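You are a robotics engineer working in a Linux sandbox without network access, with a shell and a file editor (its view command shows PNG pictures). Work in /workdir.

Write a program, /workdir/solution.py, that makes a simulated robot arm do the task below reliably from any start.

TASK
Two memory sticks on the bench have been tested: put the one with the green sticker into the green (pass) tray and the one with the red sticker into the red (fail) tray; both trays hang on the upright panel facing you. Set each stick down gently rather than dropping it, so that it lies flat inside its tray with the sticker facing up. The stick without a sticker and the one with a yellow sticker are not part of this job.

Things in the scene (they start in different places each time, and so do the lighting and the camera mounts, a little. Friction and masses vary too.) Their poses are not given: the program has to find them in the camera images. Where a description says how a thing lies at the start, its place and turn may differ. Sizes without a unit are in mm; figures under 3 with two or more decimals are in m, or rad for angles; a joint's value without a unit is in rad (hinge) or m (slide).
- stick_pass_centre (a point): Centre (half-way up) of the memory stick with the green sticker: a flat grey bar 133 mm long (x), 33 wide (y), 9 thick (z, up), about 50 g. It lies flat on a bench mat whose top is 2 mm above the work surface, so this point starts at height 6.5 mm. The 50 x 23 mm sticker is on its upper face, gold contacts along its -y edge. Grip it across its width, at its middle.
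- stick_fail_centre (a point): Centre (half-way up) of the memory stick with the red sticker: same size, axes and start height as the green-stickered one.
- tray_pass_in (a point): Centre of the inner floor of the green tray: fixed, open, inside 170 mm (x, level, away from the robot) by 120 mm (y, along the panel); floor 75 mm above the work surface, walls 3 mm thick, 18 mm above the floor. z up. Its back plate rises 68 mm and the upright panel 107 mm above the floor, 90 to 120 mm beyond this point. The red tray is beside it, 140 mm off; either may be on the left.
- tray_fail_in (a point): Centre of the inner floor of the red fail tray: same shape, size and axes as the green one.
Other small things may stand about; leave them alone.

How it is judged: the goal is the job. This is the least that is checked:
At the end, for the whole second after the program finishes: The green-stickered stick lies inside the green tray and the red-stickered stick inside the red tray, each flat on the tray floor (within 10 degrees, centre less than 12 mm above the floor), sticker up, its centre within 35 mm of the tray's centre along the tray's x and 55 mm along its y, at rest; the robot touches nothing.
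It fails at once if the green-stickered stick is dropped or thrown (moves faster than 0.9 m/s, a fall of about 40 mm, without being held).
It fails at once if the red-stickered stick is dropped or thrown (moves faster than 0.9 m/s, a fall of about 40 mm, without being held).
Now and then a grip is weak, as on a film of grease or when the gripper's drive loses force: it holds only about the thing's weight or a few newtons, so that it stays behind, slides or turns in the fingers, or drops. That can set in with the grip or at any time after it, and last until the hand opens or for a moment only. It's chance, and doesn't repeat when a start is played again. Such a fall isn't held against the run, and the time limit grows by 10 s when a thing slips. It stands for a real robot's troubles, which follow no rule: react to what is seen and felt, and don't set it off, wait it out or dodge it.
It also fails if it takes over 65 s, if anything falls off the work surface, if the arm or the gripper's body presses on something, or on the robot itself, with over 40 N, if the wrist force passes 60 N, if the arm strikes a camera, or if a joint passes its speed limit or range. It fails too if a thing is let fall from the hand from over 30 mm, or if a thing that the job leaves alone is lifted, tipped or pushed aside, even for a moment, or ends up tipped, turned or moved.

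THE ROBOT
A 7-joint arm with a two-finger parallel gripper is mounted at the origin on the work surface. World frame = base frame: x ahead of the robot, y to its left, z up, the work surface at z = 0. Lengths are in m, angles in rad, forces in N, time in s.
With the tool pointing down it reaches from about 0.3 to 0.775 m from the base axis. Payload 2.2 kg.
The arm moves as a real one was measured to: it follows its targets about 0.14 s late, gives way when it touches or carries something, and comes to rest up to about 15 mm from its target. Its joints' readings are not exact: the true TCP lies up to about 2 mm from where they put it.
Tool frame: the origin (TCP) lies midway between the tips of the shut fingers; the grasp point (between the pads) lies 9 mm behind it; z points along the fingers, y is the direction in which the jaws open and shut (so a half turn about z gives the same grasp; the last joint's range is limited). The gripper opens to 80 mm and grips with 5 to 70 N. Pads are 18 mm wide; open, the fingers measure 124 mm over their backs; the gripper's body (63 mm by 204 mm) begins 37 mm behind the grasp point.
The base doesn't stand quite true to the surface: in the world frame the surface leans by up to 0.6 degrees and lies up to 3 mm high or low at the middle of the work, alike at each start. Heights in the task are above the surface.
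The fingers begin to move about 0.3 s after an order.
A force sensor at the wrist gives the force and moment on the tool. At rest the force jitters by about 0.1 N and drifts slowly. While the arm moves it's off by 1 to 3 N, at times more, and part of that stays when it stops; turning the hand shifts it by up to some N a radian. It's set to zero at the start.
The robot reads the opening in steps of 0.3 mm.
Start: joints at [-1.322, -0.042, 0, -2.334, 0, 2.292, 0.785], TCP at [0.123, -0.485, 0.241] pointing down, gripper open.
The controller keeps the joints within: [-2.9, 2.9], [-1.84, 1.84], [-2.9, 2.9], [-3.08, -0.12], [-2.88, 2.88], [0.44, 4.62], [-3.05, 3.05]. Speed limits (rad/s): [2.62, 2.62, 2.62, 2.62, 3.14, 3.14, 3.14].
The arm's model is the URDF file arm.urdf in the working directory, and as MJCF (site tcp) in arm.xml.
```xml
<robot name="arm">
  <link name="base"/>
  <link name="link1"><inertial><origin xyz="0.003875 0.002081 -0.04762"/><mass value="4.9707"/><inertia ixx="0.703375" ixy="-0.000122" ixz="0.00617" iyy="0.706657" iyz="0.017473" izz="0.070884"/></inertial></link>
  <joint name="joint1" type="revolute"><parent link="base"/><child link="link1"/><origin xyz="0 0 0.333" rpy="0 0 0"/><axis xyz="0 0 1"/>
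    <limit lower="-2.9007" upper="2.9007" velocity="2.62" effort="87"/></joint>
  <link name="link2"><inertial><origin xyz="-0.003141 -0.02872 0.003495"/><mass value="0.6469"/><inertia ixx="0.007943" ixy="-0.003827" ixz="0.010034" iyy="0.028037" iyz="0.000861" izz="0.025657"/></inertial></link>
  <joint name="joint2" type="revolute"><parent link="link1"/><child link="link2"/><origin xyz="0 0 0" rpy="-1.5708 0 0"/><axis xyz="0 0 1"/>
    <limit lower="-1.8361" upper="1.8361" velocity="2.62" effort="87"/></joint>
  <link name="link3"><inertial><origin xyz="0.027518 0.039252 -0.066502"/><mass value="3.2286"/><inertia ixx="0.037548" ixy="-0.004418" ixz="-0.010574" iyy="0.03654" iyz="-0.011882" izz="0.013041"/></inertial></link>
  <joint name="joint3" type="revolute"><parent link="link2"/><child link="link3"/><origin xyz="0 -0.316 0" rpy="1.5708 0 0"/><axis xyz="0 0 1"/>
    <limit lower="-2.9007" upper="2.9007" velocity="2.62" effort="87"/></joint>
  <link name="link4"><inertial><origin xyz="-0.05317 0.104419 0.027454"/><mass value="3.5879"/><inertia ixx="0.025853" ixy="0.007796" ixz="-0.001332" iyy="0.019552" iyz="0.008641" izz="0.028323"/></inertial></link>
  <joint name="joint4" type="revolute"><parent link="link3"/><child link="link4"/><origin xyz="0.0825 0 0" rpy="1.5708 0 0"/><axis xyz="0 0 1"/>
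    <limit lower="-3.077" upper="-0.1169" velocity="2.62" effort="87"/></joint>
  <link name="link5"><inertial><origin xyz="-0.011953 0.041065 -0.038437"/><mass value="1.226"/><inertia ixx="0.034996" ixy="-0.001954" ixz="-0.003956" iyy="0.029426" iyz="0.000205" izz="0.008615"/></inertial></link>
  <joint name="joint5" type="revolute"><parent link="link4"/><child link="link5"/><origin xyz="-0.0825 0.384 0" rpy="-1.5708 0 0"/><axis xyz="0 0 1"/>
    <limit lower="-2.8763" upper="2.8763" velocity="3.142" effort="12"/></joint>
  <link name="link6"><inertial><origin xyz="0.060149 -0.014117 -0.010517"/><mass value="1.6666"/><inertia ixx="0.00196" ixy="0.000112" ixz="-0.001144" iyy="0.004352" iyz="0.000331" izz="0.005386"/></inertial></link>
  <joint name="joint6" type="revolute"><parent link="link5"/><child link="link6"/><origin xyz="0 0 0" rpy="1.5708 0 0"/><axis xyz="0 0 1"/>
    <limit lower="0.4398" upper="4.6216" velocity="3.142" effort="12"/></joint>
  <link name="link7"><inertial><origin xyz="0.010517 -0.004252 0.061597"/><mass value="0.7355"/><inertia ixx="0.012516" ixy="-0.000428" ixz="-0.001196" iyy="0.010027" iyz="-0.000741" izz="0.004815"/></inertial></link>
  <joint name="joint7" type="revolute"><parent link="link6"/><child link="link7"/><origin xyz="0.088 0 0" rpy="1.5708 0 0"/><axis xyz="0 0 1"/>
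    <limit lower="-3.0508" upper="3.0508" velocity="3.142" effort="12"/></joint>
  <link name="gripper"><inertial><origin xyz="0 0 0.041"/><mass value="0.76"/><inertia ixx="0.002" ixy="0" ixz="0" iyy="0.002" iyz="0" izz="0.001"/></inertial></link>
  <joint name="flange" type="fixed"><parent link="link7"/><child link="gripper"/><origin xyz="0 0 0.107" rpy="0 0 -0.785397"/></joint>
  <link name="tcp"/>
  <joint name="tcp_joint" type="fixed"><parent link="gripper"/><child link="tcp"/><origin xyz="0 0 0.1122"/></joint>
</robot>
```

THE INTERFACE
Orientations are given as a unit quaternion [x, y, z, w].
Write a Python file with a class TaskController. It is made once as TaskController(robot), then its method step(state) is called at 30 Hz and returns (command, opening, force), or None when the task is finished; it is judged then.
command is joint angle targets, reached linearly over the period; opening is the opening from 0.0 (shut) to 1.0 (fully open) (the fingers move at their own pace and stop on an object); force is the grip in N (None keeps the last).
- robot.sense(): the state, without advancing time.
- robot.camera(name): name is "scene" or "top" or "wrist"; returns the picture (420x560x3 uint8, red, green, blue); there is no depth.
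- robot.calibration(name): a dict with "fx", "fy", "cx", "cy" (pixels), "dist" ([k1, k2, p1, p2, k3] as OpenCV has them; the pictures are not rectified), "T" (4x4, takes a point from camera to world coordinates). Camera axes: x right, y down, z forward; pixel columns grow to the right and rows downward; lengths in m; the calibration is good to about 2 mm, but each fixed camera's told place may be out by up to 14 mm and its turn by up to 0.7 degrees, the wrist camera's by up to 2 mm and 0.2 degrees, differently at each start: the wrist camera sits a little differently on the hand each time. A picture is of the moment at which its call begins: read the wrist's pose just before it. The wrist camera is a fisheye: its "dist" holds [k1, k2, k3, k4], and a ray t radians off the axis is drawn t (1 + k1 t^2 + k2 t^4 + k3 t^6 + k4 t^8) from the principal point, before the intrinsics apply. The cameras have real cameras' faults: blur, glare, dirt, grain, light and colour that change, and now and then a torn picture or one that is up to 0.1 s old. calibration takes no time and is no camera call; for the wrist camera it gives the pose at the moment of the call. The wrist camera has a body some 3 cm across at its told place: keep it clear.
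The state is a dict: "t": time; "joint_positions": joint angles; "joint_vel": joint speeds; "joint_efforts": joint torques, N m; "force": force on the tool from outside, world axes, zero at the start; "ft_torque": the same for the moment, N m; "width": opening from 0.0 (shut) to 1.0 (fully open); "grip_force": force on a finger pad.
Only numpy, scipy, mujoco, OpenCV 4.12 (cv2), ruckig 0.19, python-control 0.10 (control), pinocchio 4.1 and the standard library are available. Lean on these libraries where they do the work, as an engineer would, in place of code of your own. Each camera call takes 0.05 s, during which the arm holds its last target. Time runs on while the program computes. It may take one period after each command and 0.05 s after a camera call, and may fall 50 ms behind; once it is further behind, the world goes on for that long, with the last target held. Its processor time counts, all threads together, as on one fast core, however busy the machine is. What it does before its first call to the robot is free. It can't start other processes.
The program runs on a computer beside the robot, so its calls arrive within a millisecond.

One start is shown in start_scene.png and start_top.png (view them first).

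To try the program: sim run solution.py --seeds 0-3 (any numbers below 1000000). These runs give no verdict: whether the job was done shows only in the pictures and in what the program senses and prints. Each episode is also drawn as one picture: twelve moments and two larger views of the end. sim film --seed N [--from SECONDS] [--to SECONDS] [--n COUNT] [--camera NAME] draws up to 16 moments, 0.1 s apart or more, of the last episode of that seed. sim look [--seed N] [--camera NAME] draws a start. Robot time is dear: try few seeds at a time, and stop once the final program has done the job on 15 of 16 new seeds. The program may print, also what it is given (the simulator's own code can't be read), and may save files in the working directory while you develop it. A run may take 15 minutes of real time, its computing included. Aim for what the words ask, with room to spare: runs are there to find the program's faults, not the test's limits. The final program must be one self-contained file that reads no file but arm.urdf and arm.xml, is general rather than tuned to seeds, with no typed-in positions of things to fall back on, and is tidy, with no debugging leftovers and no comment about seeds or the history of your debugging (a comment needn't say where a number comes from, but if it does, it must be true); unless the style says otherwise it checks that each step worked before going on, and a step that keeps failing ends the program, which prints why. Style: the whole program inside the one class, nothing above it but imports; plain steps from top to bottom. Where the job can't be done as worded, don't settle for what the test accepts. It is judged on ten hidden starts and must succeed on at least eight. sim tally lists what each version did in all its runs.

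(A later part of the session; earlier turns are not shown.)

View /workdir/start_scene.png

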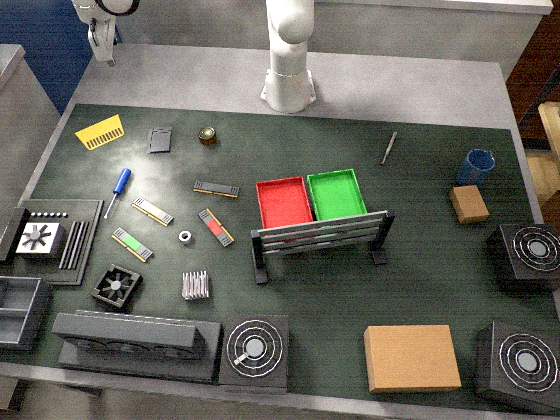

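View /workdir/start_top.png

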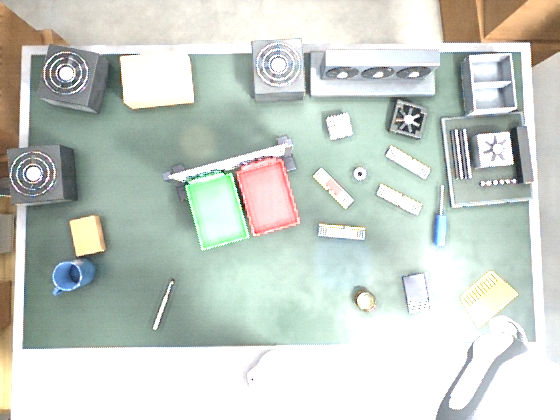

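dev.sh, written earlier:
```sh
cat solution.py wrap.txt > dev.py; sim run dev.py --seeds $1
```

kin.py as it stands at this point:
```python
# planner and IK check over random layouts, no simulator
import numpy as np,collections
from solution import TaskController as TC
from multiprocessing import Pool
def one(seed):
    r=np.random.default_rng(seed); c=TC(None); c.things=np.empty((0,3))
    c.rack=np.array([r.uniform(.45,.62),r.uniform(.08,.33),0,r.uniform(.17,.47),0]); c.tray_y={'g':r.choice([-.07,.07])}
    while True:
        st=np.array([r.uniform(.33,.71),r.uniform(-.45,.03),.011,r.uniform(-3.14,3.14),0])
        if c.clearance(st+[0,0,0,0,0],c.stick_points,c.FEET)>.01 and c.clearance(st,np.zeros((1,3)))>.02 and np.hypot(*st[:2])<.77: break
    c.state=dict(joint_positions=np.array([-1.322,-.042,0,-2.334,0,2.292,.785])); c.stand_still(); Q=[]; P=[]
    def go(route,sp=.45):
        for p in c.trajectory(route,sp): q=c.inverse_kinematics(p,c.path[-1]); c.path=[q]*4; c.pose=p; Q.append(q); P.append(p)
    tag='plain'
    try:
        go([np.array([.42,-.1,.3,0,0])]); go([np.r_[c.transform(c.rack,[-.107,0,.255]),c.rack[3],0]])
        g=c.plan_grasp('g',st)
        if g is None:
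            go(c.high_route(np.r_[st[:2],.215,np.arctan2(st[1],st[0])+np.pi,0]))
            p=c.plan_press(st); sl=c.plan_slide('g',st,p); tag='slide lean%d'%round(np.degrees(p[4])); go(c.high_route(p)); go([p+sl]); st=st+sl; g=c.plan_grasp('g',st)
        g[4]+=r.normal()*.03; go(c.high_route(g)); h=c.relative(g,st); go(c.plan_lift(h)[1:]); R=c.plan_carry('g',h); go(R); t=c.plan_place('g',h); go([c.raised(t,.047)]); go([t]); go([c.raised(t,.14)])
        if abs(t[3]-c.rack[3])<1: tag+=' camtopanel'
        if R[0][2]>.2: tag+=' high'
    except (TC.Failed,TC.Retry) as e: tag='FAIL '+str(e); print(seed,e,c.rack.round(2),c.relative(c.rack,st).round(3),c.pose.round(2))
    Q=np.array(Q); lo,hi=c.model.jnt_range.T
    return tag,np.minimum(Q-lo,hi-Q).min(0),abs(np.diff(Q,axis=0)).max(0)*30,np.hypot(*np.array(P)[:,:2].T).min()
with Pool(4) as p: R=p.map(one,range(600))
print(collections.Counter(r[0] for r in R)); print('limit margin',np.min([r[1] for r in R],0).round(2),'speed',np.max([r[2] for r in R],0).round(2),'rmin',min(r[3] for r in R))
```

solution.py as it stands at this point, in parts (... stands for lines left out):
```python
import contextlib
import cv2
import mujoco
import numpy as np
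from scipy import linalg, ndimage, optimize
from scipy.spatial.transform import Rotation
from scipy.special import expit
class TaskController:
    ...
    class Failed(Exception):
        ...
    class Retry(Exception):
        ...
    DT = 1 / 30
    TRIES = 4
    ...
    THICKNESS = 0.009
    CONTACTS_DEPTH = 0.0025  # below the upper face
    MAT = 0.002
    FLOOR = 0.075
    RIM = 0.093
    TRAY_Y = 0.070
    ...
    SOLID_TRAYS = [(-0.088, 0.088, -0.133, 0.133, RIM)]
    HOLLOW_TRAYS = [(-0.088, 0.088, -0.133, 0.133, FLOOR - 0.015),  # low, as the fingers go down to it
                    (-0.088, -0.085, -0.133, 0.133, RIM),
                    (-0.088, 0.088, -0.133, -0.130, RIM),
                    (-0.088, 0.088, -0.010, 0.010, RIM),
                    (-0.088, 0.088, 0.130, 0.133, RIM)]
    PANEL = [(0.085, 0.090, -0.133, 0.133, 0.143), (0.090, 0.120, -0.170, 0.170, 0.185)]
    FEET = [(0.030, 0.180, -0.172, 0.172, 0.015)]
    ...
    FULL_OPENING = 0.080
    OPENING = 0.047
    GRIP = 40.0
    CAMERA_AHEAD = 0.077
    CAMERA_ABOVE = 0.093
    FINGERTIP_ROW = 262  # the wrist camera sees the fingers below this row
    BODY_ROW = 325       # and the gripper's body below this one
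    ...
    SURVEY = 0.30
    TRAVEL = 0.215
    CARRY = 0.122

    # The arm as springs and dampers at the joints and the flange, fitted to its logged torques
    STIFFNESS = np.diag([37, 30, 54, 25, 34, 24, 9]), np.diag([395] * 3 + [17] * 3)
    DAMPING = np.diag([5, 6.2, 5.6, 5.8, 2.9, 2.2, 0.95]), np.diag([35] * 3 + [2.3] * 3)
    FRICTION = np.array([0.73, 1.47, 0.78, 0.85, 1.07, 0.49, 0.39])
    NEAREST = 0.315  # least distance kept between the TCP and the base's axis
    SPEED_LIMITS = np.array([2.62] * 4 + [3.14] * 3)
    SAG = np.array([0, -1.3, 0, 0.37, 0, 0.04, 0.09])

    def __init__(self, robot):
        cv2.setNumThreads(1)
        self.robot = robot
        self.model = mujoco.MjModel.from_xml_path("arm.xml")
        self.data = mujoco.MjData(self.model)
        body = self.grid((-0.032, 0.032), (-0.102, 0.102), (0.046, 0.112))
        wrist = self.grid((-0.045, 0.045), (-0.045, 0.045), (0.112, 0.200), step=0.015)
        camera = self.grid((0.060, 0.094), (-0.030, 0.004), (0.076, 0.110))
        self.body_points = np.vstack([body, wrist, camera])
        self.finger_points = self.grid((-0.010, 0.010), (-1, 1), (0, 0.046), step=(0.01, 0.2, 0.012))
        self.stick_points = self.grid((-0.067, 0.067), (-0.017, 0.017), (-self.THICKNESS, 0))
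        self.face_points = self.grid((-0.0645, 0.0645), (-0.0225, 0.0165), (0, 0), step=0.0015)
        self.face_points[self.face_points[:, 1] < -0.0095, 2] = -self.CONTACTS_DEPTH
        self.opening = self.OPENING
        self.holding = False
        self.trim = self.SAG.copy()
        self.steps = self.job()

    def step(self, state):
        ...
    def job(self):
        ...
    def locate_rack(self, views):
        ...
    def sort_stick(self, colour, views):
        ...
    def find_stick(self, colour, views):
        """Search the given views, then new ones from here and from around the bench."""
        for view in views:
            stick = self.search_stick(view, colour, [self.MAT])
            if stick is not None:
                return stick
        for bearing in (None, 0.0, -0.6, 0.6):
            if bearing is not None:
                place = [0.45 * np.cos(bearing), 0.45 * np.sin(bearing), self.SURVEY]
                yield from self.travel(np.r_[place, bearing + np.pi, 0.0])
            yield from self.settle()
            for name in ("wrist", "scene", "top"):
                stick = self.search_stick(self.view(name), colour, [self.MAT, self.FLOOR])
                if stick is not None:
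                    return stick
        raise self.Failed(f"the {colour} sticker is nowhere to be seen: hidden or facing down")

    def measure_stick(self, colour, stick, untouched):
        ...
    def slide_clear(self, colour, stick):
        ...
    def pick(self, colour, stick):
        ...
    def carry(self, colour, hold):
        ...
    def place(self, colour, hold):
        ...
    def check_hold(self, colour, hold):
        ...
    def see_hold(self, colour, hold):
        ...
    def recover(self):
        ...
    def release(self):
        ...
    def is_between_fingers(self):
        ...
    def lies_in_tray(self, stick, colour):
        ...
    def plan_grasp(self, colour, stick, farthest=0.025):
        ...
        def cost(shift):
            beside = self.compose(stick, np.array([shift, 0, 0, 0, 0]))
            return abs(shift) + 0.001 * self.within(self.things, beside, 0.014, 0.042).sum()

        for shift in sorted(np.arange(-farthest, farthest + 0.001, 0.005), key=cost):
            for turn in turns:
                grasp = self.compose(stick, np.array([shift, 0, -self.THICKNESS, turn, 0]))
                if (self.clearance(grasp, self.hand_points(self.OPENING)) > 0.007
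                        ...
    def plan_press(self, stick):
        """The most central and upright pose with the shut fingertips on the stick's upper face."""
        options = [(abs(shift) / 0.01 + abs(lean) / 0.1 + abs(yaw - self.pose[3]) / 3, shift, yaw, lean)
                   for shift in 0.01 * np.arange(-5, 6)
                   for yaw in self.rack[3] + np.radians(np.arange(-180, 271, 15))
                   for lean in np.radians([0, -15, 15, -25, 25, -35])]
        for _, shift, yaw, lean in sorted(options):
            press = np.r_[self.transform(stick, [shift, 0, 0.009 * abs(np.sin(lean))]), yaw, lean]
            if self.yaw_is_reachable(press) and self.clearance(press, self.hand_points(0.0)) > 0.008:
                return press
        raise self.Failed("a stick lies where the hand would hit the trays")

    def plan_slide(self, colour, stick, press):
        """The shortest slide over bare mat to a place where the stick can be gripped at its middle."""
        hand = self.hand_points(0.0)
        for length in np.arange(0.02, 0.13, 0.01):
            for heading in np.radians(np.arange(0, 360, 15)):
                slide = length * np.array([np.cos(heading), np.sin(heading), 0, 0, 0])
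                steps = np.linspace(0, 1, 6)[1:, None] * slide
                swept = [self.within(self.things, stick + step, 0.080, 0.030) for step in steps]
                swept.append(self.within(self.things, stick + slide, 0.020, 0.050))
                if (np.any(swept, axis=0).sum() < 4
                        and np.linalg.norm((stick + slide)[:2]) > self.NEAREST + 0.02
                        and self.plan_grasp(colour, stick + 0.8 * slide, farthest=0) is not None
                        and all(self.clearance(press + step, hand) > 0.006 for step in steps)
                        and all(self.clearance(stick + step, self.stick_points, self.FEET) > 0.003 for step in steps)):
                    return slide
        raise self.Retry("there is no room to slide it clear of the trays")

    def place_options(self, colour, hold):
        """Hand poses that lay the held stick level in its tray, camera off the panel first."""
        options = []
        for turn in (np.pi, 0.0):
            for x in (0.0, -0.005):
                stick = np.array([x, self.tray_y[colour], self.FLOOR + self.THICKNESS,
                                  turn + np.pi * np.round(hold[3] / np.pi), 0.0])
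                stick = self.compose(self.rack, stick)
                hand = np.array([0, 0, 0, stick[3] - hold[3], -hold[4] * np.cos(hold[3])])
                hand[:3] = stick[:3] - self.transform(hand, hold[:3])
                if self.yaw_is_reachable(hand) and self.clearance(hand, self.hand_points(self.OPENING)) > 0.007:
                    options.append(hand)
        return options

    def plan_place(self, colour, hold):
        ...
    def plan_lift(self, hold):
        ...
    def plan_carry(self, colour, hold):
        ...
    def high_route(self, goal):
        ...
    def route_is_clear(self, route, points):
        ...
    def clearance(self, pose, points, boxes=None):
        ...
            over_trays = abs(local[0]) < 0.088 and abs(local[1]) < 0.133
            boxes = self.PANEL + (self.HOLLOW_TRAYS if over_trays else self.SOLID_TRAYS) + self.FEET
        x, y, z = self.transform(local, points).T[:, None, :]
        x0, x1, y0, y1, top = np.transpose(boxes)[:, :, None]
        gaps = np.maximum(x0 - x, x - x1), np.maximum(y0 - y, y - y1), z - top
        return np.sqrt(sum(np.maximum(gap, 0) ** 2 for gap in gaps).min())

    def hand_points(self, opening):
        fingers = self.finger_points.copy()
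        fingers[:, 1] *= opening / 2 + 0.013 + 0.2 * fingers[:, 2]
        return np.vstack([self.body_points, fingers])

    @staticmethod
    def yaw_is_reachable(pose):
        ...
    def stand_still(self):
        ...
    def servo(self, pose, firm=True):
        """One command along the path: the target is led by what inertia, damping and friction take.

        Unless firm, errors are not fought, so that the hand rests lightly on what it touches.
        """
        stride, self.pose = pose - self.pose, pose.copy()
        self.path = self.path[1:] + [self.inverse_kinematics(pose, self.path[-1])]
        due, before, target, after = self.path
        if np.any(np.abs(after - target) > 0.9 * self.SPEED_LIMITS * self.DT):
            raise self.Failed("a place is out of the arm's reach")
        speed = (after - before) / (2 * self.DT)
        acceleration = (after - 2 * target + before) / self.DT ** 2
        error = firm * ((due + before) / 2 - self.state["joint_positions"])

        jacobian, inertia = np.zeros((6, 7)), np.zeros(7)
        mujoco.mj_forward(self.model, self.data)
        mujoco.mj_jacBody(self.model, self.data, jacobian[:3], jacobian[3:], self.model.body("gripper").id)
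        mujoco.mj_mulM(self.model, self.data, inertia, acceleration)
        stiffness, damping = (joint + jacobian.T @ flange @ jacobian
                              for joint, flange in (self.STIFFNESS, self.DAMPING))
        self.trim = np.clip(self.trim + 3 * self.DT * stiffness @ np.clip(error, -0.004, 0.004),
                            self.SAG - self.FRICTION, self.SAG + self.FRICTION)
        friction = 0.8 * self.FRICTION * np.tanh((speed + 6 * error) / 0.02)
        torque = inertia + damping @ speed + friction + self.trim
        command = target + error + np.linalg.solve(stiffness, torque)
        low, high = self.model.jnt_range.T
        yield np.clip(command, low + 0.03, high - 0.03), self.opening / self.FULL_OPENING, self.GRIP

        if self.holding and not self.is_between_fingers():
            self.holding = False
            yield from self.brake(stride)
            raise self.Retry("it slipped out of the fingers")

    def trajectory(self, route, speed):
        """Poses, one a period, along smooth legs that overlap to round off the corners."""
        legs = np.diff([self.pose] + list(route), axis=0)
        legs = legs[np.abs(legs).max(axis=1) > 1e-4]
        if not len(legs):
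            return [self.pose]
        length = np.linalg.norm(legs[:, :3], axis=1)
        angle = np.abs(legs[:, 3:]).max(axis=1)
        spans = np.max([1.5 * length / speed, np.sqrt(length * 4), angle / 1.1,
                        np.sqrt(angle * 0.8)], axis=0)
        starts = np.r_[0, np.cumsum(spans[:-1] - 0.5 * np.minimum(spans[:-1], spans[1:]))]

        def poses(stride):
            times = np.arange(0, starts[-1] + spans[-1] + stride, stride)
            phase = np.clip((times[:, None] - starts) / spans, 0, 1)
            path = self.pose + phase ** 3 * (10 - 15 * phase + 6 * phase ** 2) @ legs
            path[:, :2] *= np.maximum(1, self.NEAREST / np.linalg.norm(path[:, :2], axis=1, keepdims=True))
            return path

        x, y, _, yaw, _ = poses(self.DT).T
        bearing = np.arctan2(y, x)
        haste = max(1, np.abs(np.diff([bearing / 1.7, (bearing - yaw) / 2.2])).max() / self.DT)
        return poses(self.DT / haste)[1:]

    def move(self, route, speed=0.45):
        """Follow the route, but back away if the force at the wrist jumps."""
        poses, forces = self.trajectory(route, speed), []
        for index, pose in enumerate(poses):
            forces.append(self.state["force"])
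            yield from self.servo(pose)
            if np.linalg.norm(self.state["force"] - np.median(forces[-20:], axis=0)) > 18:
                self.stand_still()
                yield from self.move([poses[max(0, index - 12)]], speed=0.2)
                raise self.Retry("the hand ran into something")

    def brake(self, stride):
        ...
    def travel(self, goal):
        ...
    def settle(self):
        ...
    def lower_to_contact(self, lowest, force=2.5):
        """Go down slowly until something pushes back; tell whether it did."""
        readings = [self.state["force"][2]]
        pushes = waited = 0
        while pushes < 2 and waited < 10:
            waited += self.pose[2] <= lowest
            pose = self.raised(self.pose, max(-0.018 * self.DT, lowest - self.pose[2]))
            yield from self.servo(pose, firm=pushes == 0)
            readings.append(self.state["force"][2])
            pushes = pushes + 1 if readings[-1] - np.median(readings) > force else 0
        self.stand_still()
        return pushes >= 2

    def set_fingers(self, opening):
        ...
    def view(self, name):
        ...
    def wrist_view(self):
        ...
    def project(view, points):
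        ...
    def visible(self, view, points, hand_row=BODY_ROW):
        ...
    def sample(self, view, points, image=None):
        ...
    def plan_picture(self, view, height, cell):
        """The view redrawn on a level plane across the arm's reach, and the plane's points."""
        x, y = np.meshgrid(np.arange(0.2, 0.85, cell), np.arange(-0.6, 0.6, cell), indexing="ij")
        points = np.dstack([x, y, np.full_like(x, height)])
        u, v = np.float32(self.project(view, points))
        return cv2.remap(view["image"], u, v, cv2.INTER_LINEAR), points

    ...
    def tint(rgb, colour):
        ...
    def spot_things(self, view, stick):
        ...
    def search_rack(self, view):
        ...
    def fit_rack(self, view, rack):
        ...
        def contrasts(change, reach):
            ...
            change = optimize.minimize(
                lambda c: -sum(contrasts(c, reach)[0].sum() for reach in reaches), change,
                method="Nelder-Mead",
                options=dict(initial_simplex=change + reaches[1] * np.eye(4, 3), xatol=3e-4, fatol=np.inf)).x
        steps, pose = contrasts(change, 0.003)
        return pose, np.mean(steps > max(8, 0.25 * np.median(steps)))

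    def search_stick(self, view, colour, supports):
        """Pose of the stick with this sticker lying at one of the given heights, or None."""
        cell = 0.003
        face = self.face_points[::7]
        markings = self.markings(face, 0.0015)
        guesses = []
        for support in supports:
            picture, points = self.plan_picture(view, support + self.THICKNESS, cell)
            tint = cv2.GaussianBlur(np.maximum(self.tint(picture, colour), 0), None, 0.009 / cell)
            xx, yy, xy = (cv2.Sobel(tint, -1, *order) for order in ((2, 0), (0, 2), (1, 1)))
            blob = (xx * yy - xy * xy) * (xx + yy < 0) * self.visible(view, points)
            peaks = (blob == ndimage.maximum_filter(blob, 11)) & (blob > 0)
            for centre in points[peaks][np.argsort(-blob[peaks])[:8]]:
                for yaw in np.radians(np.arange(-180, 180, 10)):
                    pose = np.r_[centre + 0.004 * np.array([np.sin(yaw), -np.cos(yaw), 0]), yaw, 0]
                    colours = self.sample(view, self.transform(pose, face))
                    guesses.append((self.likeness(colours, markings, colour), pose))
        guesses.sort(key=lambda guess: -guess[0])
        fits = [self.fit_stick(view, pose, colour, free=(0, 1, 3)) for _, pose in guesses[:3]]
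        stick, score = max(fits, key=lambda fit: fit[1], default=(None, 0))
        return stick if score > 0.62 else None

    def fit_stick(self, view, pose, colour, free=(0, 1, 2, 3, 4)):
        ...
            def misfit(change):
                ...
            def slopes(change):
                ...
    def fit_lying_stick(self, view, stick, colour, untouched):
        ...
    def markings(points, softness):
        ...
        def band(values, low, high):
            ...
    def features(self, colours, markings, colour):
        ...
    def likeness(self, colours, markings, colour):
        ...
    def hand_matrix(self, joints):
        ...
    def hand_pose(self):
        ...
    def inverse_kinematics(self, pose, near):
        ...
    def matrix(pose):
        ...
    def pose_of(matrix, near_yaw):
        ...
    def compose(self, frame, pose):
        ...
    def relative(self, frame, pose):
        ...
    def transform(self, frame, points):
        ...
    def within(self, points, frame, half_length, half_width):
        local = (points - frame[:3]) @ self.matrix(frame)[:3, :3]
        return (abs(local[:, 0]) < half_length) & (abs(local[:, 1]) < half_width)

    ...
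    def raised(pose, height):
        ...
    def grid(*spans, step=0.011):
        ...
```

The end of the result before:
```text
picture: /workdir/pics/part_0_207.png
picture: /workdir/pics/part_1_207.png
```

```bash
cd /workdir; cat > e10.py <<'E'
exec(open('ed.py').read())
rep('''        self.finger_points =''','''        self.forearm_points = self.grid((-0.150, -0.030), (-0.060, 0.135), (0.163, 0.200), step=0.015)
        self.finger_points =''')
rep("self.grid((-0.045, 0.045), (-0.045, 0.045)","self.grid((-0.048, 0.048), (-0.048, 0.048)")
rep('''    def hand_points(self''','''    def arm_clearance(self, pose, opening):
        """Least distance from the rack of the hand and of the forearm's end, which doesn't turn with it."""
        x, y, _ = self.transform(pose, [0, 0, 0.219])
        forearm = self.transform([0, 0, 0, np.arctan2(y, x) - pose[3], 0], self.forearm_points)
        return self.clearance(pose, np.vstack([self.hand_points(opening), forearm]))

    def hand_points(self''')
rep("self.clearance(grasp, self.hand_points(self.OPENING))","self.arm_clearance(grasp, self.OPENING)")
rep("self.clearance(press, self.hand_points(0.0))","self.arm_clearance(press, 0.0)")
rep("self.clearance(hand, self.hand_points(self.OPENING))","self.arm_clearance(hand, self.OPENING)")
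block('    def plan_slide','    def place_options','''    def plan_slide(self, colour, stick, press):
        """The shortest slide over bare mat to a place where the stick can be gripped, best at its middle."""
        for farthest, longest in ((0.0, 0.10), (0.02, 0.16)):
            for length in np.arange(0.02, longest + 0.001, 0.01):
                for heading in np.radians(np.arange(0, 360, 15)):
                    way = np.array([np.cos(heading), np.sin(heading), 0, 0, 0])
                    steps = np.linspace(0, length, 7)[1:, None] * way
                    end = stick + steps[-1]
                    swept = [self.within(self.things, stick + step, 0.076, 0.026) for step in steps]
                    swept.append(self.within(self.things, end, 0.020, 0.045))
                    if (np.any(swept, axis=0).sum() < 4
                            and self.NEAREST + 0.02 < np.linalg.norm(end[:2]) < self.FARTHEST
                            and all(self.clearance(stick + step, self.stick_points, self.FEET) > 0.003 for step in steps)
                            and all(self.arm_clearance(press + step, 0.0) > 0.006 for step in steps[::-1])
                            and self.plan_grasp(colour, end - 0.01 * way, farthest) is not None):
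                        return steps[-1]
        raise self.Retry("there is no room to slide it clear of the trays")

''')
rep("    NEAREST = 0.315  # least distance kept between the TCP and the base's axis\n","    NEAREST, FARTHEST = 0.315, 0.74  # the TCP's distance from the base's axis\n")
# stall guard
rep('''        self.trim = np.clip(''','''        self.lag = np.linalg.norm(jacobian[:3] @ error)
        self.trim = np.clip(''')
rep('''"""Follow the route, but back away if the force at the wrist jumps."""''','''"""Follow the route, but back away if the force at the wrist jumps or the arm is held up."""''')
rep("axis=0)) > 18:","axis=0)) > 18 or self.lag > 0.016:")
rep('''            pushes = pushes + 1 if readings[-1] - np.median(readings) > force else 0
''','''            pushed = readings[-1] - np.median(readings) > force or self.pose[2] < self.hand_pose()[2] - 0.009
            pushes = pushes + 1 if pushed else 0
''')
# search heights
rep("self.search_stick(view, colour, [self.MAT])","self.search_stick(view, colour)")
rep("colour, [self.MAT, self.FLOOR])","colour)")
rep('''def search_stick(self, view, colour, supports):
        """Pose of the stick with this sticker lying at one of the given heights, or None."""''','''def search_stick(self, view, colour):
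        """Pose of the stick with this sticker, on the mat or in a tray, or None."""''')
rep('''        for support in supports:
''','''        for support in (self.MAT, self.FLOOR):
''')
rep('''            peaks = (blob == ndimage.maximum_filter(blob, 11)) & (blob > 0)
''','''            eye = view["T"][:3, 3]
            at_floor = eye + (points - eye) * (eye[2] - self.FLOOR) / (eye[2] - support)
            in_tray = self.within(at_floor, self.rack, 0.088, 0.133)
            peaks = (blob == ndimage.maximum_filter(blob, 11)) & (blob > 0) & (in_tray == (support == self.FLOOR))
''')
rep("[:8]]:","[:6]]:")
rep("(abs(local[:, 0]) < half_length) & (abs(local[:, 1]) < half_width)","(abs(local[..., 0]) < half_length) & (abs(local[..., 1]) < half_width)")
rep("cv2.remap(view[\"image\"], u, v, cv2.INTER_LINEAR)","cv2.remap(view[\"image\"], u, v, cv2.INTER_LINEAR, borderMode=cv2.BORDER_REPLICATE)")
save()
E
python3 e10.py; sed -i 's/def search_stick(s,v,c,su)/def search_stick(s,v,c)/; s/search_stick(v,c,su)/search_stick(v,c)/' wrap.txt; OMP_NUM_THREADS=1 python3 kin.py; python3 - <<'E'
import pickle,glob,numpy as np
np.set_printoptions(precision=2,suppress=True,linewidth=200)
for f in sorted(glob.glob('data/run*'))[-11:]:
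    log=pickle.load(open(f,'rb'))[0]; v=np.abs([l[0]['joint_vel'] for l in log])/([2.62]*4+[3.14]*3); i,j=np.unravel_index(v.argmax(),v.shape); print(v.max(0),log[i][0]['t'],log[i][2],log[i][0]['joint_positions'])
E
```

```text
Counter({'plain': 564, 'slide lean0': 22, 'slide lean-15': 10, 'slide lean-15 high': 2, 'slide lean0 high': 1, 'plain high': 1})
limit margin [1.58 0.66 2.66 0.05 2.38 1.18 0.08] speed [1.52 1.79 1.2  2.21 1.05 1.91 2.52] rmin 0.31499999999999995
[0.52 0.51 0.02 0.49 0.01 0.39 0.69] 5.1167 [0.44 0.04 0.26 1.9  0.  ] [ 0.1  -0.24  0.   -2.51 -0.    2.27 -0.85]
[0.74 0.44 0.68 0.48 0.35 0.33 0.7 ] 23.4583 [ 0.36 -0.03  0.06  1.84 -0.44] [-0.53  0.29  0.33 -2.64  0.62  2.63 -1.84]
[0.52 0.36 0.18 0.57 0.22 0.25 0.85] 13.2917 [ 0.48 -0.09  0.21  1.01 -0.09] [-0.21 -0.04 -0.01 -2.42  0.18  2.39 -0.74]
[0.52 0.4  0.02 0.56 0.   0.27 0.7 ] 5.325 [0.56 0.06 0.26 1.66 0.  ] [ 0.13  0.07  0.   -2.15 -0.    2.23 -0.59]
[0.52 0.36 0.01 0.59 0.   0.22 0.7 ] 5.6833 [ 0.52 -0.09  0.26  0.91  0.  ] [-0.09 -0.02 -0.   -2.27 -0.    2.25 -0.12]
[0.52 0.34 0.   0.49 0.   0.24 0.51] 1.2 [ 0.31 -0.24  0.28 -0.48  0.  ] [-0.78 -0.4   0.   -2.62  0.    2.21  0.62]
[0.52 0.35 0.01 0.49 0.   0.22 0.7 ] 5.4 [0.47 0.01 0.26 1.38 0.  ] [ 0.06 -0.17  0.   -2.44 -0.    2.27 -0.39]
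[0.52 0.37 0.   0.48 0.   0.24 0.61] 10.5917 [ 0.47 -0.1   0.12  1.27 -0.  ] [-0.21  0.21 -0.   -2.38  0.    2.59 -0.53]
[0.52 0.39 0.01 0.57 0.   0.22 0.58] 10.8667 [ 0.48 -0.11  0.12  1.36 -0.  ] [-0.24  0.26 -0.   -2.29  0.    2.56 -0.65]
[0.52 0.52 0.1  0.87 0.14 0.7  0.7 ] 17.75 [ 0.66 -0.04  0.22  2.64 -0.39] [-0.14  0.6   0.04 -1.4   0.08  1.73 -2.03]
[0.52 0.47 0.01 0.51 0.   0.37 0.7 ] 5.9167 [0.52 0.01 0.26 1.19 0.  ] [ 0.1  -0.05 -0.   -2.3  -0.    2.26 -0.2 ]
```

```bash
cd /workdir; cat > e11.py <<'E'
exec(open('ed.py').read())
block('    def trajectory','    def brake','''    def trajectory(self, route, speed, slowdown=1.0):
        """Poses, one a period, along smooth legs that overlap to round off the corners."""
        legs = np.diff([self.pose] + list(route), axis=0)
        legs = legs[np.abs(legs).max(axis=1) > 1e-4]
        if not len(legs):
            return [self.pose]
        length = np.linalg.norm(legs[:, :3], axis=1)
        angle = np.abs(legs[:, 3:]).max(axis=1)
        spans = slowdown * np.max([1.5 * length / speed, np.sqrt(4 * length), angle / 1.1, np.sqrt(0.8 * angle)], axis=0)
        starts = np.r_[0, np.cumsum(spans[:-1] - 0.5 * np.minimum(spans[:-1], spans[1:]))]
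        times = np.arange(self.DT, starts[-1] + spans[-1] + self.DT, self.DT)
        phase = np.clip((times[:, None] - starts) / spans, 0, 1)
        poses = self.pose + phase ** 3 * (10 - 15 * phase + 6 * phase ** 2) @ legs
        radius = np.linalg.norm(poses[:, :2], axis=1, keepdims=True)
        poses[:, :2] *= np.clip(radius, self.NEAREST, self.FARTHEST) / radius
        return poses

    def move(self, route, speed=0.45):
        """Follow the route within the joints' speeds; back away if the hand is pushed or the arm held up."""
        joints = [self.path[-1]]
        for pose in self.trajectory(route, speed)[::2]:
            joints.append(self.inverse_kinematics(pose, joints[-1]))
        haste = np.abs(np.diff(joints, axis=0) / (2 * self.DT) / self.SPEED_LIMITS).max()
        poses, forces = self.trajectory(route, speed, slowdown=max(1.0, haste / 0.7)), []
        for index, pose in enumerate(poses):
            forces.append(self.state["force"])
            yield from self.servo(pose)
            if np.linalg.norm(self.state["force"] - np.median(forces[-20:], axis=0)) > 18 or self.lag > 0.016:
                self.stand_still()
                for back in self.trajectory([poses[max(0, index - 12)]], speed=0.15):
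                    yield from self.servo(back)
                raise self.Retry("the arm ran into something")

''')
rep("0.315, 0.74 ","0.315, 0.775 ")
rep("< self.FARTHEST\n","< self.FARTHEST - 0.04\n")
save()
E
python3 e11.py; python3 - <<'E'
s=open('/workdir/kin.py').read()
s=s.replace("for p in c.trajectory(route,sp): q=","J=[c.path[-1]]\n        for p in c.trajectory(route,sp)[::2]: J.append(c.inverse_kinematics(p,J[-1]))\n        for p in c.trajectory(route,sp,max(1,np.abs(np.diff(J,axis=0)*15/c.SPEED_LIMITS).max()/.7)): q=")
s=s.replace("go(c.high_route(g)); h=","go(c.high_route(c.raised(g,.11))); go(c.high_route(np.r_[c.transform(g,[-.06,-.07,.15]),g[3:]])); go(c.high_route(g)); h=")
open('/workdir/kin.py','w').write(s)
E
OMP_NUM_THREADS=1 python3 kin.py; for s in 205 207 117; do sh dev.sh $s; done > out.txt; grep -vE "fingers [0-9]|drawn|^1 run|printed" out.txt
```

```text
Counter({'plain': 564, 'slide lean0': 22, 'slide lean-15': 10, 'slide lean-15 high': 2, 'slide lean0 high': 1, 'plain high': 1})
limit margin [ 1.58  0.66  2.66  0.05  2.38  1.18 -0.03] speed [1.52 1.77 1.44 2.58 1.15 1.89 2.22] rmin 0.31499999999999995
seed 205: ran (43.96 s, 1.14 s of it while the program computed)
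  peaks (forces smoothed over 0.04 s; joint_speed as a share of its limit): {'wrist_N': 13.14, 'joint_speed': 0.66}
    3.6 rack [0.497  0.174  0.     0.2793 0.    ] (array([0.4953, 0.1766, 0.    , 0.2447, 0.    ]), np.float64(0.9583333333333334)) {'green': 0.07, 'red': -0.07}
    3.6 search green wrist [ 0.6393 -0.2059  0.011   0.485   0.    ]
    6.1 fit green [ 0.6393 -0.2059  0.011   0.485   0.    ] -> [ 0.6413 -0.2057  0.011   0.4808  0.    ] 0.96
    hold [0.    0.    0.009 0.    0.   ] things near 1
    8.2 contact True low -0.0060 at [ 0.6412 -0.2059 -0.0021  0.4822 -0.0001] err [0. 0. 0. 0. 0.]
    9.8 fit green [0.    0.    0.009 0.    0.   ] -> [-0.0006  0.0015  0.009  -0.0021 -0.093 ] 0.93
    12.1 fit green [0.    0.    0.009 0.    0.   ] -> [-0.0027  0.0014  0.009   0.0039 -0.0072] 0.95
    14.5 contact True low 0.0630 at [0.4786 0.2445 0.0728 3.385  0.0013] err [0. 0. 0. 0. 0.]
    15.9 fit green [0.4786 0.2445 0.0818 3.385  0.0013] -> [0.4809 0.2444 0.0835 3.3872 0.0209] 0.94
    The green stick lies in its tray at 15.9 s.
    15.9 search red wrist [ 0.5017 -0.0155  0.011   0.057   0.    ]
    17.8 fit red [ 0.5017 -0.0155  0.011   0.057   0.    ] -> [ 0.4978 -0.0183  0.011   0.0568  0.    ] 0.92
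    press [ 0.4978 -0.0183  0.011  -1.3261  0.    ] stick [ 0.4978 -0.0183  0.011   0.0568  0.    ]
    slide [-0.0966 -0.0259  0.      0.      0.    ]
    24.4 contact True low 0.0030 at [ 0.4983 -0.0183  0.0079 -1.3253 -0.0005] err [0. 0. 0. 0. 0.]
    27.2 search red wrist [ 0.4098 -0.0446  0.011   0.0536  0.    ]
    32.3 fit red [ 0.4098 -0.0446  0.011   0.0536  0.    ] -> [ 0.4057 -0.0451  0.0051  0.0519  0.0651] 0.87
    32.3 fit red [ 0.4057 -0.0451  0.011   0.0519  0.    ] -> [ 0.4056 -0.0446  0.011   0.0569  0.    ] 0.88
    hold [-0.005  -0.      0.009  -3.1416 -0.    ] things near 25
    34.4 contact True low -0.0060 at [ 0.4008 -0.0449 -0.0006  3.1995  0.0011] err [0. 0. 0. 0. 0.]
    35.9 fit red [-0.005  -0.      0.009  -3.1416 -0.    ] -> [ 0.0007  0.0034  0.009  -3.2099  0.2002] 0.00
    36.9 fit red [-0.005  -0.      0.009  -3.1416 -0.    ] -> [-0.0049  0.0027  0.009  -3.1399 -0.0287] 0.94
    38.7 fit red [-0.005  -0.      0.009  -3.1416  0.    ] -> [-0.0057  0.0026  0.009  -3.1393 -0.0273] 0.83
    41.1 contact True low 0.0630 at [0.5072 0.1075 0.0722 3.3871 0.0004] err [0. 0. 0. 0. 0.]
    42.5 fit red [ 0.512   0.1087  0.0812  0.2455 -0.0004] -> [ 0.512   0.1066  0.0826  0.2397 -0.0257] 0.93
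    The red stick lies in its tray at 42.5 s.
    Done at 42.5 s.
seed 207: ran (45.4 s, 2.3 s of it while the program computed)
  peaks (forces smoothed over 0.04 s; joint_speed as a share of its limit): {'wrist_N': 7.98, 'joint_speed': 0.7}
    3.6 rack [0.443  0.165  0.     0.2793 0.    ] (array([0.4453, 0.1733, 0.    , 0.3383, 0.    ]), np.float64(1.0)) {'green': -0.07, 'red': 0.07}
    3.6 search green wrist [ 0.6649 -0.0508  0.011  -0.3464  0.    ]
    7.2 fit green [ 0.6649 -0.0508  0.011  -0.3464  0.    ] -> [ 0.6553 -0.0499  0.011  -0.3194  0.    ] 0.00
    8.2 fit green [ 0.6649 -0.0508  0.011  -0.3464  0.    ] -> [ 0.6617 -0.0522  0.011  -0.3463  0.    ] 0.77
    9.3 fit green [ 0.6649 -0.0508  0.011  -0.3464  0.    ] -> [ 0.6618 -0.0537  0.011  -0.3439  0.    ] 0.66
    press [ 0.6617 -0.0522  0.0133  2.9563 -0.2618] stick [ 0.6617 -0.0522  0.011  -0.3463  0.    ]
    slide [-0.0566 -0.0566  0.      0.      0.    ]
    13.3 contact True low 0.0053 at [ 0.662  -0.0523  0.0086  2.9553 -0.2609] err [0. 0. 0. 0. 0.]
    15.7 search green wrist None
    15.7 search green scene [ 0.6001 -0.1118  0.011  -0.5058  0.    ]
    17.7 fit green [ 0.6001 -0.1118  0.011  -0.5058  0.    ] -> [ 0.6068 -0.1065  0.0143 -0.4639 -0.1976] 0.00
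    18.7 fit green [ 0.6001 -0.1118  0.011  -0.5058  0.    ] -> [ 0.6071 -0.1061  0.0109 -0.4779 -0.0288] 0.81
    18.7 fit green [ 0.6071 -0.1061  0.011  -0.4779  0.    ] -> [ 0.6074 -0.1062  0.011  -0.4889  0.    ] 0.81
    hold [ 0.     -0.      0.009  -3.1416 -0.    ] things near 0
    21.5 contact True low -0.0060 at [ 0.6073 -0.1064 -0.0019  2.6539  0.0009] err [0. 0. 0. 0. 0.]
    23.1 fit green [ 0.     -0.      0.009  -3.1416 -0.    ] -> [ 0.0001  0.0027  0.009  -3.1285 -0.0411] 0.68
    24.7 fit green [ 0.     -0.      0.009  -3.1416  0.    ] -> [-0.0006  0.0029  0.009  -3.1312 -0.0778] 0.73
    27.1 contact True low 0.0630 at [0.4684 0.1072 0.0725 3.4815 0.0005] err [0. 0. 0. 0. 0.]
    28.5 fit green [ 0.4684  0.1072  0.0815  0.3399 -0.0005] -> [ 0.4693  0.1051  0.0834  0.3385 -0.0109] 0.88
    The green stick lies in its tray at 28.5 s.
    28.5 search red wrist [ 0.5237 -0.2858  0.011  -0.0603  0.    ]
    31.1 fit red [ 0.5237 -0.2858  0.011  -0.0603  0.    ] -> [ 0.5116 -0.2911  0.011  -0.0905  0.    ] 0.51
    32.1 fit red [ 0.5237 -0.2858  0.011  -0.0603  0.    ] -> [ 0.5209 -0.2897  0.011  -0.0665  0.    ] 0.83
    hold [-0.     -0.      0.009  -3.1416 -0.    ] things near 0
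    34.9 contact True low -0.0060 at [ 0.521  -0.2893 -0.0018  3.0762  0.0003] err [0. 0. 0. 0. 0.]
    36.4 fit red [-0.     -0.      0.009  -3.1416 -0.    ] -> [ 0.0211  0.0034  0.009  -3.2686  0.2826] 0.45
    37.4 fit red [-0.     -0.      0.009  -3.1416 -0.    ] -> [ 0.0014  0.0026  0.009  -3.1371 -0.0267] 0.73
    40.1 fit red [ 0.      0.      0.009  -3.1416  0.    ] -> [ 0.005   0.0025  0.009  -3.1807  0.1448] 0.66
    42.5 contact True low 0.0630 at [0.4219 0.2391 0.073  3.4796 0.0004] err [0. 0. 0. 0. 0.]
    43.9 fit red [ 0.4219  0.2391  0.082   0.338  -0.0004] -> [0.422  0.2366 0.0792 0.3304 0.0625] 0.79
    The red stick lies in its tray at 43.9 s.
    Done at 43.9 s.
seed 117: ran (36.47 s, 1.07 s of it while the program computed)
  peaks (forces smoothed over 0.04 s; joint_speed as a share of its limit): {'wrist_N': 12.84, 'joint_speed': 0.7}
    3.7 rack [0.488  0.228  0.     0.4189 0.    ] (array([0.4838, 0.2334, 0.    , 0.4038, 0.    ]), np.float64(1.0)) {'green': 0.07, 'red': -0.07}
    3.7 search green wrist [ 0.6588  0.0082  0.011  -2.889   0.    ]
    7.4 fit green [ 0.6588  0.0082  0.011  -2.889   0.    ] -> [ 0.658   0.0093  0.011  -2.8867  0.    ] 0.86
    press [0.6386 0.0042 0.011  2.4982 0.    ] stick [ 0.658   0.0093  0.011  -2.8867  0.    ]
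    slide [-0.026 -0.015  0.     0.     0.   ]
    10.6 contact True low 0.0030 at [0.6393 0.0041 0.0071 2.4985 0.0018] err [0. 0. 0. 0. 0.]
    12.1 search green wrist [ 0.6335 -0.0055  0.011  -2.8902  0.    ]
    13.9 fit green [ 0.6335 -0.0055  0.011  -2.8902  0.    ] -> [ 0.6347 -0.0071  0.0076 -2.8907  0.0116] 0.91
    13.9 fit green [ 0.6347 -0.0071  0.011  -2.8907  0.    ] -> [ 0.6338 -0.0073  0.011  -2.8892  0.    ] 0.92
    hold [-0.     -0.      0.009  -6.2832  0.    ] things near 0
    16.1 contact True low -0.0060 at [ 0.6339 -0.0071 -0.0017  3.3945  0.0002] err [0. 0. 0. 0. 0.]
    17.7 fit green [-0.     -0.      0.009  -6.2832  0.    ] -> [-0.0006  0.0002  0.009  -6.2818  0.0381] 0.91
    20.0 fit green [-0.      0.      0.009  -6.2832  0.    ] -> [ 0.0002  0.0002  0.009  -6.2833 -0.0247] 0.94
    22.3 contact True low 0.0630 at [0.4561 0.2978 0.073  3.545  0.0004] err [0. 0. 0. 0. 0.]
    23.8 fit green [ 0.4561  0.2978  0.082  -2.7382  0.0004] -> [ 0.4565  0.2983  0.0823 -2.7399  0.0084] 0.95
    The green stick lies in its tray at 23.8 s.
    23.8 search red wrist [ 0.4135 -0.1313  0.011  -0.0176  0.    ]
    26.3 fit red [ 0.4135 -0.1313  0.011  -0.0176  0.    ] -> [ 0.41   -0.1333  0.011  -0.0206  0.    ] 0.95
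    hold [-0.     -0.      0.009  -3.1416 -0.    ] things near 0
    28.3 contact True low -0.0060 at [ 0.41   -0.1334 -0.0009  3.1209  0.0007] err [0. 0. 0. 0. 0.]
    29.9 fit red [-0.     -0.      0.009  -3.1416 -0.    ] -> [ 0.0001  0.0008  0.009  -3.1258 -0.0391] 0.85
    31.3 fit red [ 0.      0.      0.009  -3.1416  0.    ] -> [-0.0002  0.0009  0.009  -3.1253 -0.0493] 0.85
    33.6 contact True low 0.0630 at [0.5111 0.1689 0.0724 3.5464 0.0003] err [0. 0. 0. 0. 0.]
    35.0 fit red [ 0.5111  0.1689  0.0814  0.4048 -0.0003] -> [ 0.5114  0.1682  0.0809  0.4082 -0.0198] 0.97
    The red stick lies in its tray at 35.0 s.
    Done at 35.0 s.
```

```bash
cd /workdir; cat > e12.py <<'E'
exec(open('ed.py').read())
rep("0.315, 0.775 ","0.315, 0.76 ")
rep("< self.FARTHEST - 0.04","< self.FARTHEST - 0.03")
rep('''        poses[:, :2] *= np.clip(radius, self.NEAREST, self.FARTHEST) / radius
''','''        poses[:, :2] *= np.clip(radius, self.NEAREST, self.FARTHEST) / radius
        middle_yaw = np.pi / 4 + np.arctan2(poses[:, 1], poses[:, 0])
        poses[:, 3] = np.clip(poses[:, 3], middle_yaw - 2.96, middle_yaw + 2.96)
''')
rep("abs(yaw - self.pose[3]) / 3,","abs(yaw - self.pose[3]) / 1.2,")
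save()
E
python3 e12.py; OMP_NUM_THREADS=1 python3 kin.py
cat > drop.txt <<'E'

Dev=TaskController
class TaskController(Dev):
    n=None
    def step(s,st):
        o=super().step(st)
        if o and s.holding and s.n is None:
            x,y=s.relative(s.rack,s.pose)[:2]
            if s.pose[2]>.11 and (COND): s.n=0
        if o and s.n is not None and s.n<8:
            s.n+=1; o=(o[0],.46,o[2])
        return o
E
t(){ cat solution.py wrap.txt > dev.py; sed "s/COND/$2/" drop.txt >> dev.py; sim run dev.py --seeds $1; }
( t 202 "x<-.05 and y>-.38"; t 203 "abs(y-s.tray_y['green'])<.01 and x>-.162 and s.state['t']>12.5" ) > out.txt; grep -vE "fingers [0-9]|^1 run|printed" out.txt
```

```text
Counter({'plain': 564, 'slide lean-15': 16, 'slide lean0': 16, 'slide lean-15 high': 2, 'slide lean0 high': 1, 'plain high': 1})
limit margin [1.58 0.68 2.66 0.05 2.38 1.18 0.05] speed [1.52 1.77 1.44 2.25 1.15 1.89 2.23] rmin 0.31499999999999995
seed 202: ran (42.73 s, 1.34 s of it while the program computed)
  peaks (forces smoothed over 0.04 s; joint_speed as a share of its limit): {'wrist_N': 14.9, 'joint_speed': 0.61}
    3.7 rack [0.497  0.228  0.     0.4189 0.    ] (array([0.4944, 0.2265, 0.    , 0.3724, 0.    ]), np.float64(1.0)) {'green': -0.07, 'red': 0.07}
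    3.7 search green wrist [ 0.4967 -0.3749  0.011  -2.3772  0.    ]
    6.7 fit green [ 0.4967 -0.3749  0.011  -2.3772  0.    ] -> [ 0.4984 -0.3798  0.011  -2.3812  0.    ] 0.95
    hold [ 0.      0.      0.009  -3.1416 -0.    ] things near 0
    8.8 contact True low -0.0060 at [ 0.4984 -0.3798 -0.0017  0.7598 -0.    ] err [0. 0. 0. 0. 0.]
    10.3 fit green [ 0.      0.      0.009  -3.1416 -0.    ] -> [-0.0009  0.0021  0.009  -3.1372  0.016 ] 0.89
    The green stick, at 12.0 s: it slipped out of the fingers.
    13.8 search green wrist [ 0.404   0.0127  0.011  -0.7119  0.    ]
    14.9 fit green [ 0.404   0.0127  0.011  -0.7119  0.    ] -> [ 0.4034  0.0123  0.018  -0.7044  0.0657] 0.88
    14.9 fit green [ 0.4034  0.0123  0.011  -0.7044  0.    ] -> [ 0.4046  0.0123  0.011  -0.7114  0.    ] 0.87
    press [0.4046 0.0123 0.011  3.2522 0.    ] stick [ 0.4046  0.0123  0.011  -0.7114  0.    ]
    slide [-0.0346 -0.02    0.      0.      0.    ]
    17.6 contact True low 0.0030 at [0.4054 0.0125 0.0085 3.2515 0.0037] err [0. 0. 0. 0. 0.]
    19.2 search green wrist [ 0.3729 -0.0081  0.011  -0.7088  0.    ]
    21.1 fit green [ 0.3729 -0.0081  0.011  -0.7088  0.    ] -> [ 0.3716 -0.0077  0.0124 -0.7091  0.0086] 0.92
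    21.1 fit green [ 0.3716 -0.0077  0.011  -0.7091  0.    ] -> [ 0.3718 -0.0081  0.011  -0.7083  0.    ] 0.92
    hold [-0.      0.      0.009  -3.1416 -0.    ] things near 0
    23.1 contact True low -0.0060 at [ 0.3719 -0.0083 -0.0003  2.4318  0.0005] err [0. 0. 0. 0. 0.]
    24.7 fit green [-0.      0.      0.009  -3.1416 -0.    ] -> [ 0.0013  0.002   0.009  -3.1527  0.0752] 0.89
    26.0 fit green [-0.      0.      0.009  -3.1416  0.    ] -> [-0.0008  0.0022  0.009  -3.1334 -0.0276] 0.91
    28.4 contact True low 0.0630 at [0.5197 0.1611 0.0723 3.5152 0.0002] err [0. 0. 0. 0. 0.]
    29.8 fit green [ 0.5197  0.1611  0.0813  0.3736 -0.0002] -> [ 0.5202  0.1594  0.0825  0.3771 -0.0184] 0.90
    The green stick lies in its tray at 29.8 s.
    29.8 search red wrist [ 0.4822 -0.1666  0.011  -0.5321  0.    ]
    32.1 fit red [ 0.4822 -0.1666  0.011  -0.5321  0.    ] -> [ 0.4835 -0.1707  0.011  -0.5351  0.    ] 0.92
    hold [-0.     -0.      0.009  -3.1416 -0.    ] things near 17
    34.2 contact True low -0.0060 at [ 0.4836 -0.1706 -0.0014  2.6055  0.0007] err [0. 0. 0. 0. 0.]
    35.7 fit red [-0.     -0.      0.009  -3.1416 -0.    ] -> [-0.0016  0.0019  0.009  -3.1284 -0.0138] 0.96
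    37.5 fit red [-0.      0.      0.009  -3.1416  0.    ] -> [-0.0021  0.0021  0.009  -3.1221 -0.0492] 0.92
    39.8 contact True low 0.0630 at [0.4688 0.2914 0.0729 3.5134 0.0002] err [0. 0. 0. 0. 0.]
    41.3 fit red [ 0.4688  0.2914  0.0819  0.3718 -0.0002] -> [ 0.4699  0.2901  0.0831  0.3761 -0.0138] 0.88
    The red stick lies in its tray at 41.3 s.
    Done at 41.3 s.
seed 202 drawn, picture: /workdir/pics/film_27_202.png
seed 203: ran (52.78 s, 1.9 s of it while the program computed)
  peaks (forces smoothed over 0.04 s; joint_speed as a share of its limit): {'wrist_N': 15.17, 'joint_speed': 0.7}
    3.5 rack [0.515  0.192  0.     0.2793 0.    ] (array([0.5158, 0.1991, 0.    , 0.253 , 0.    ]), np.float64(1.0)) {'green': 0.07, 'red': -0.07}
    3.5 search green wrist [ 0.6719 -0.0274  0.011   2.918   0.    ]
    7.2 fit green [ 0.6719 -0.0274  0.011   2.918   0.    ] -> [ 0.6731 -0.0269  0.011   2.9229  0.    ] 0.85
    press [ 0.6731 -0.0269  0.0133  2.6092 -0.2618] stick [ 0.6731 -0.0269  0.011   2.9229  0.    ]
    slide [-0.0354 -0.0354  0.      0.      0.    ]
    10.3 contact True low 0.0053 at [ 0.6733 -0.0266  0.0086  2.6078 -0.2619] err [0. 0. 0. 0. 0.]
    12.1 search green wrist [ 0.6403 -0.0596  0.011   2.7902  0.    ]
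    13.9 fit green [ 0.6403 -0.0596  0.011   2.7902  0.    ] -> [ 0.64   -0.06    0.0114  2.7829 -0.0337] 0.92
    13.9 fit green [ 0.64   -0.06    0.011   2.7829  0.    ] -> [ 0.6399 -0.0599  0.011   2.7848  0.    ] 0.92
    hold [-0.    -0.     0.009  0.     0.   ] things near 0
    16.0 contact True low -0.0060 at [ 0.6398 -0.06   -0.0019  2.7868  0.0003] err [0. 0. 0. 0. 0.]
    17.6 fit green [-0.    -0.     0.009  0.     0.   ] -> [-0.0006  0.0003  0.009  -0.0105 -0.0252] 0.97
    The green stick, at 20.1 s: it slipped out of the fingers.
    21.9 search green wrist [ 0.3434  0.2118  0.011  -2.8988  0.    ]
    22.9 fit green [ 0.3434  0.2118  0.011  -2.8988  0.    ] -> [ 0.343   0.2109  0.013  -2.9047 -0.0247] 0.93
    22.9 fit green [ 0.343   0.2109  0.011  -2.9047  0.    ] -> [ 0.3434  0.211   0.011  -2.9043  0.    ] 0.93
    hold [ 0.      0.      0.009  -6.2832  0.    ] things near 0
    25.0 contact True low -0.0060 at [0.3433 0.2111 0.0003 3.3787 0.0007] err [0. 0. 0. 0. 0.]
    26.8 fit green [ 0.      0.      0.009  -6.2832  0.    ] -> [ 0.0002  0.0001  0.009  -6.2857 -0.015 ] 0.93
    27.5 fit green [ 0.      0.      0.009  -6.2832  0.    ] -> [ 0.0006  0.0002  0.009  -6.2856 -0.0391] 0.94
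    29.8 contact True low 0.0630 at [0.4982 0.2664 0.0727 3.3941 0.0001] err [0. 0. 0. 0. 0.]
    31.3 fit green [ 0.4982  0.2664  0.0817 -2.889   0.0001] -> [ 0.4985  0.2668  0.082  -2.888   0.0068] 0.93
    The green stick lies in its tray at 31.3 s.
    31.3 search red wrist [ 0.477  -0.0789  0.011  -1.5025  0.    ]
    34.0 fit red [ 0.477  -0.0789  0.011  -1.5025  0.    ] -> [ 0.4767 -0.0795  0.011  -1.5079  0.    ] 0.95
    hold [ 0.     -0.      0.009  -3.1416 -0.    ] things near 1
    36.0 contact True low -0.0060 at [ 0.4768 -0.0796 -0.001   1.6342  0.0005] err [0. 0. 0. 0. 0.]
    The red stick, at 37.1 s: it slipped out of the fingers.
    39.1 search red wrist [ 0.4774 -0.0797  0.011  -1.506   0.    ]
    40.3 fit red [ 0.4774 -0.0797  0.011  -1.506   0.    ] -> [ 0.4772 -0.0806  0.0079 -1.5078 -0.0207] 0.95
    40.3 fit red [ 0.4772 -0.0806  0.011  -1.5078  0.    ] -> [ 0.4774 -0.0798  0.011  -1.5099  0.    ] 0.95
    hold [ 0.     -0.      0.009  -3.1416 -0.    ] things near 1
    42.4 contact True low -0.0060 at [ 0.4775 -0.0799 -0.001   1.6323  0.0002] err [0. 0. 0. 0. 0.]
    44.0 fit red [ 0.     -0.      0.009  -3.1416 -0.    ] -> [-0.0016  0.0008  0.009  -3.1306 -0.0407] 0.93
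    45.6 fit red [ 0.      0.      0.009  -3.1416  0.    ] -> [-0.0008  0.0004  0.009  -3.1398  0.018 ] 0.96
    48.0 contact True low 0.0630 at [0.5332 0.1309 0.0722 3.3955 0.0003] err [0. 0. 0. 0. 0.]
    49.4 fit red [ 0.5332  0.1309  0.0812  0.2539 -0.0003] -> [0.5343 0.1308 0.0826 0.2556 0.0016] 0.96
    The red stick lies in its tray at 49.4 s.
    49.7 search green wrist [ 0.4992  0.264   0.084  -2.893   0.    ]
    51.3 fit green [ 0.4992  0.264   0.084  -2.893   0.    ] -> [ 0.4983  0.2669  0.0838 -2.8885  0.0004] 0.94
    51.3 fit green [ 0.4983  0.2669  0.084  -2.8885  0.    ] -> [ 0.4983  0.2669  0.084  -2.8888  0.    ] 0.94
    The green stick lies in its tray at 51.3 s.
    Done at 51.3 s.
seed 203 drawn, picture: /workdir/pics/film_28_203.png
```

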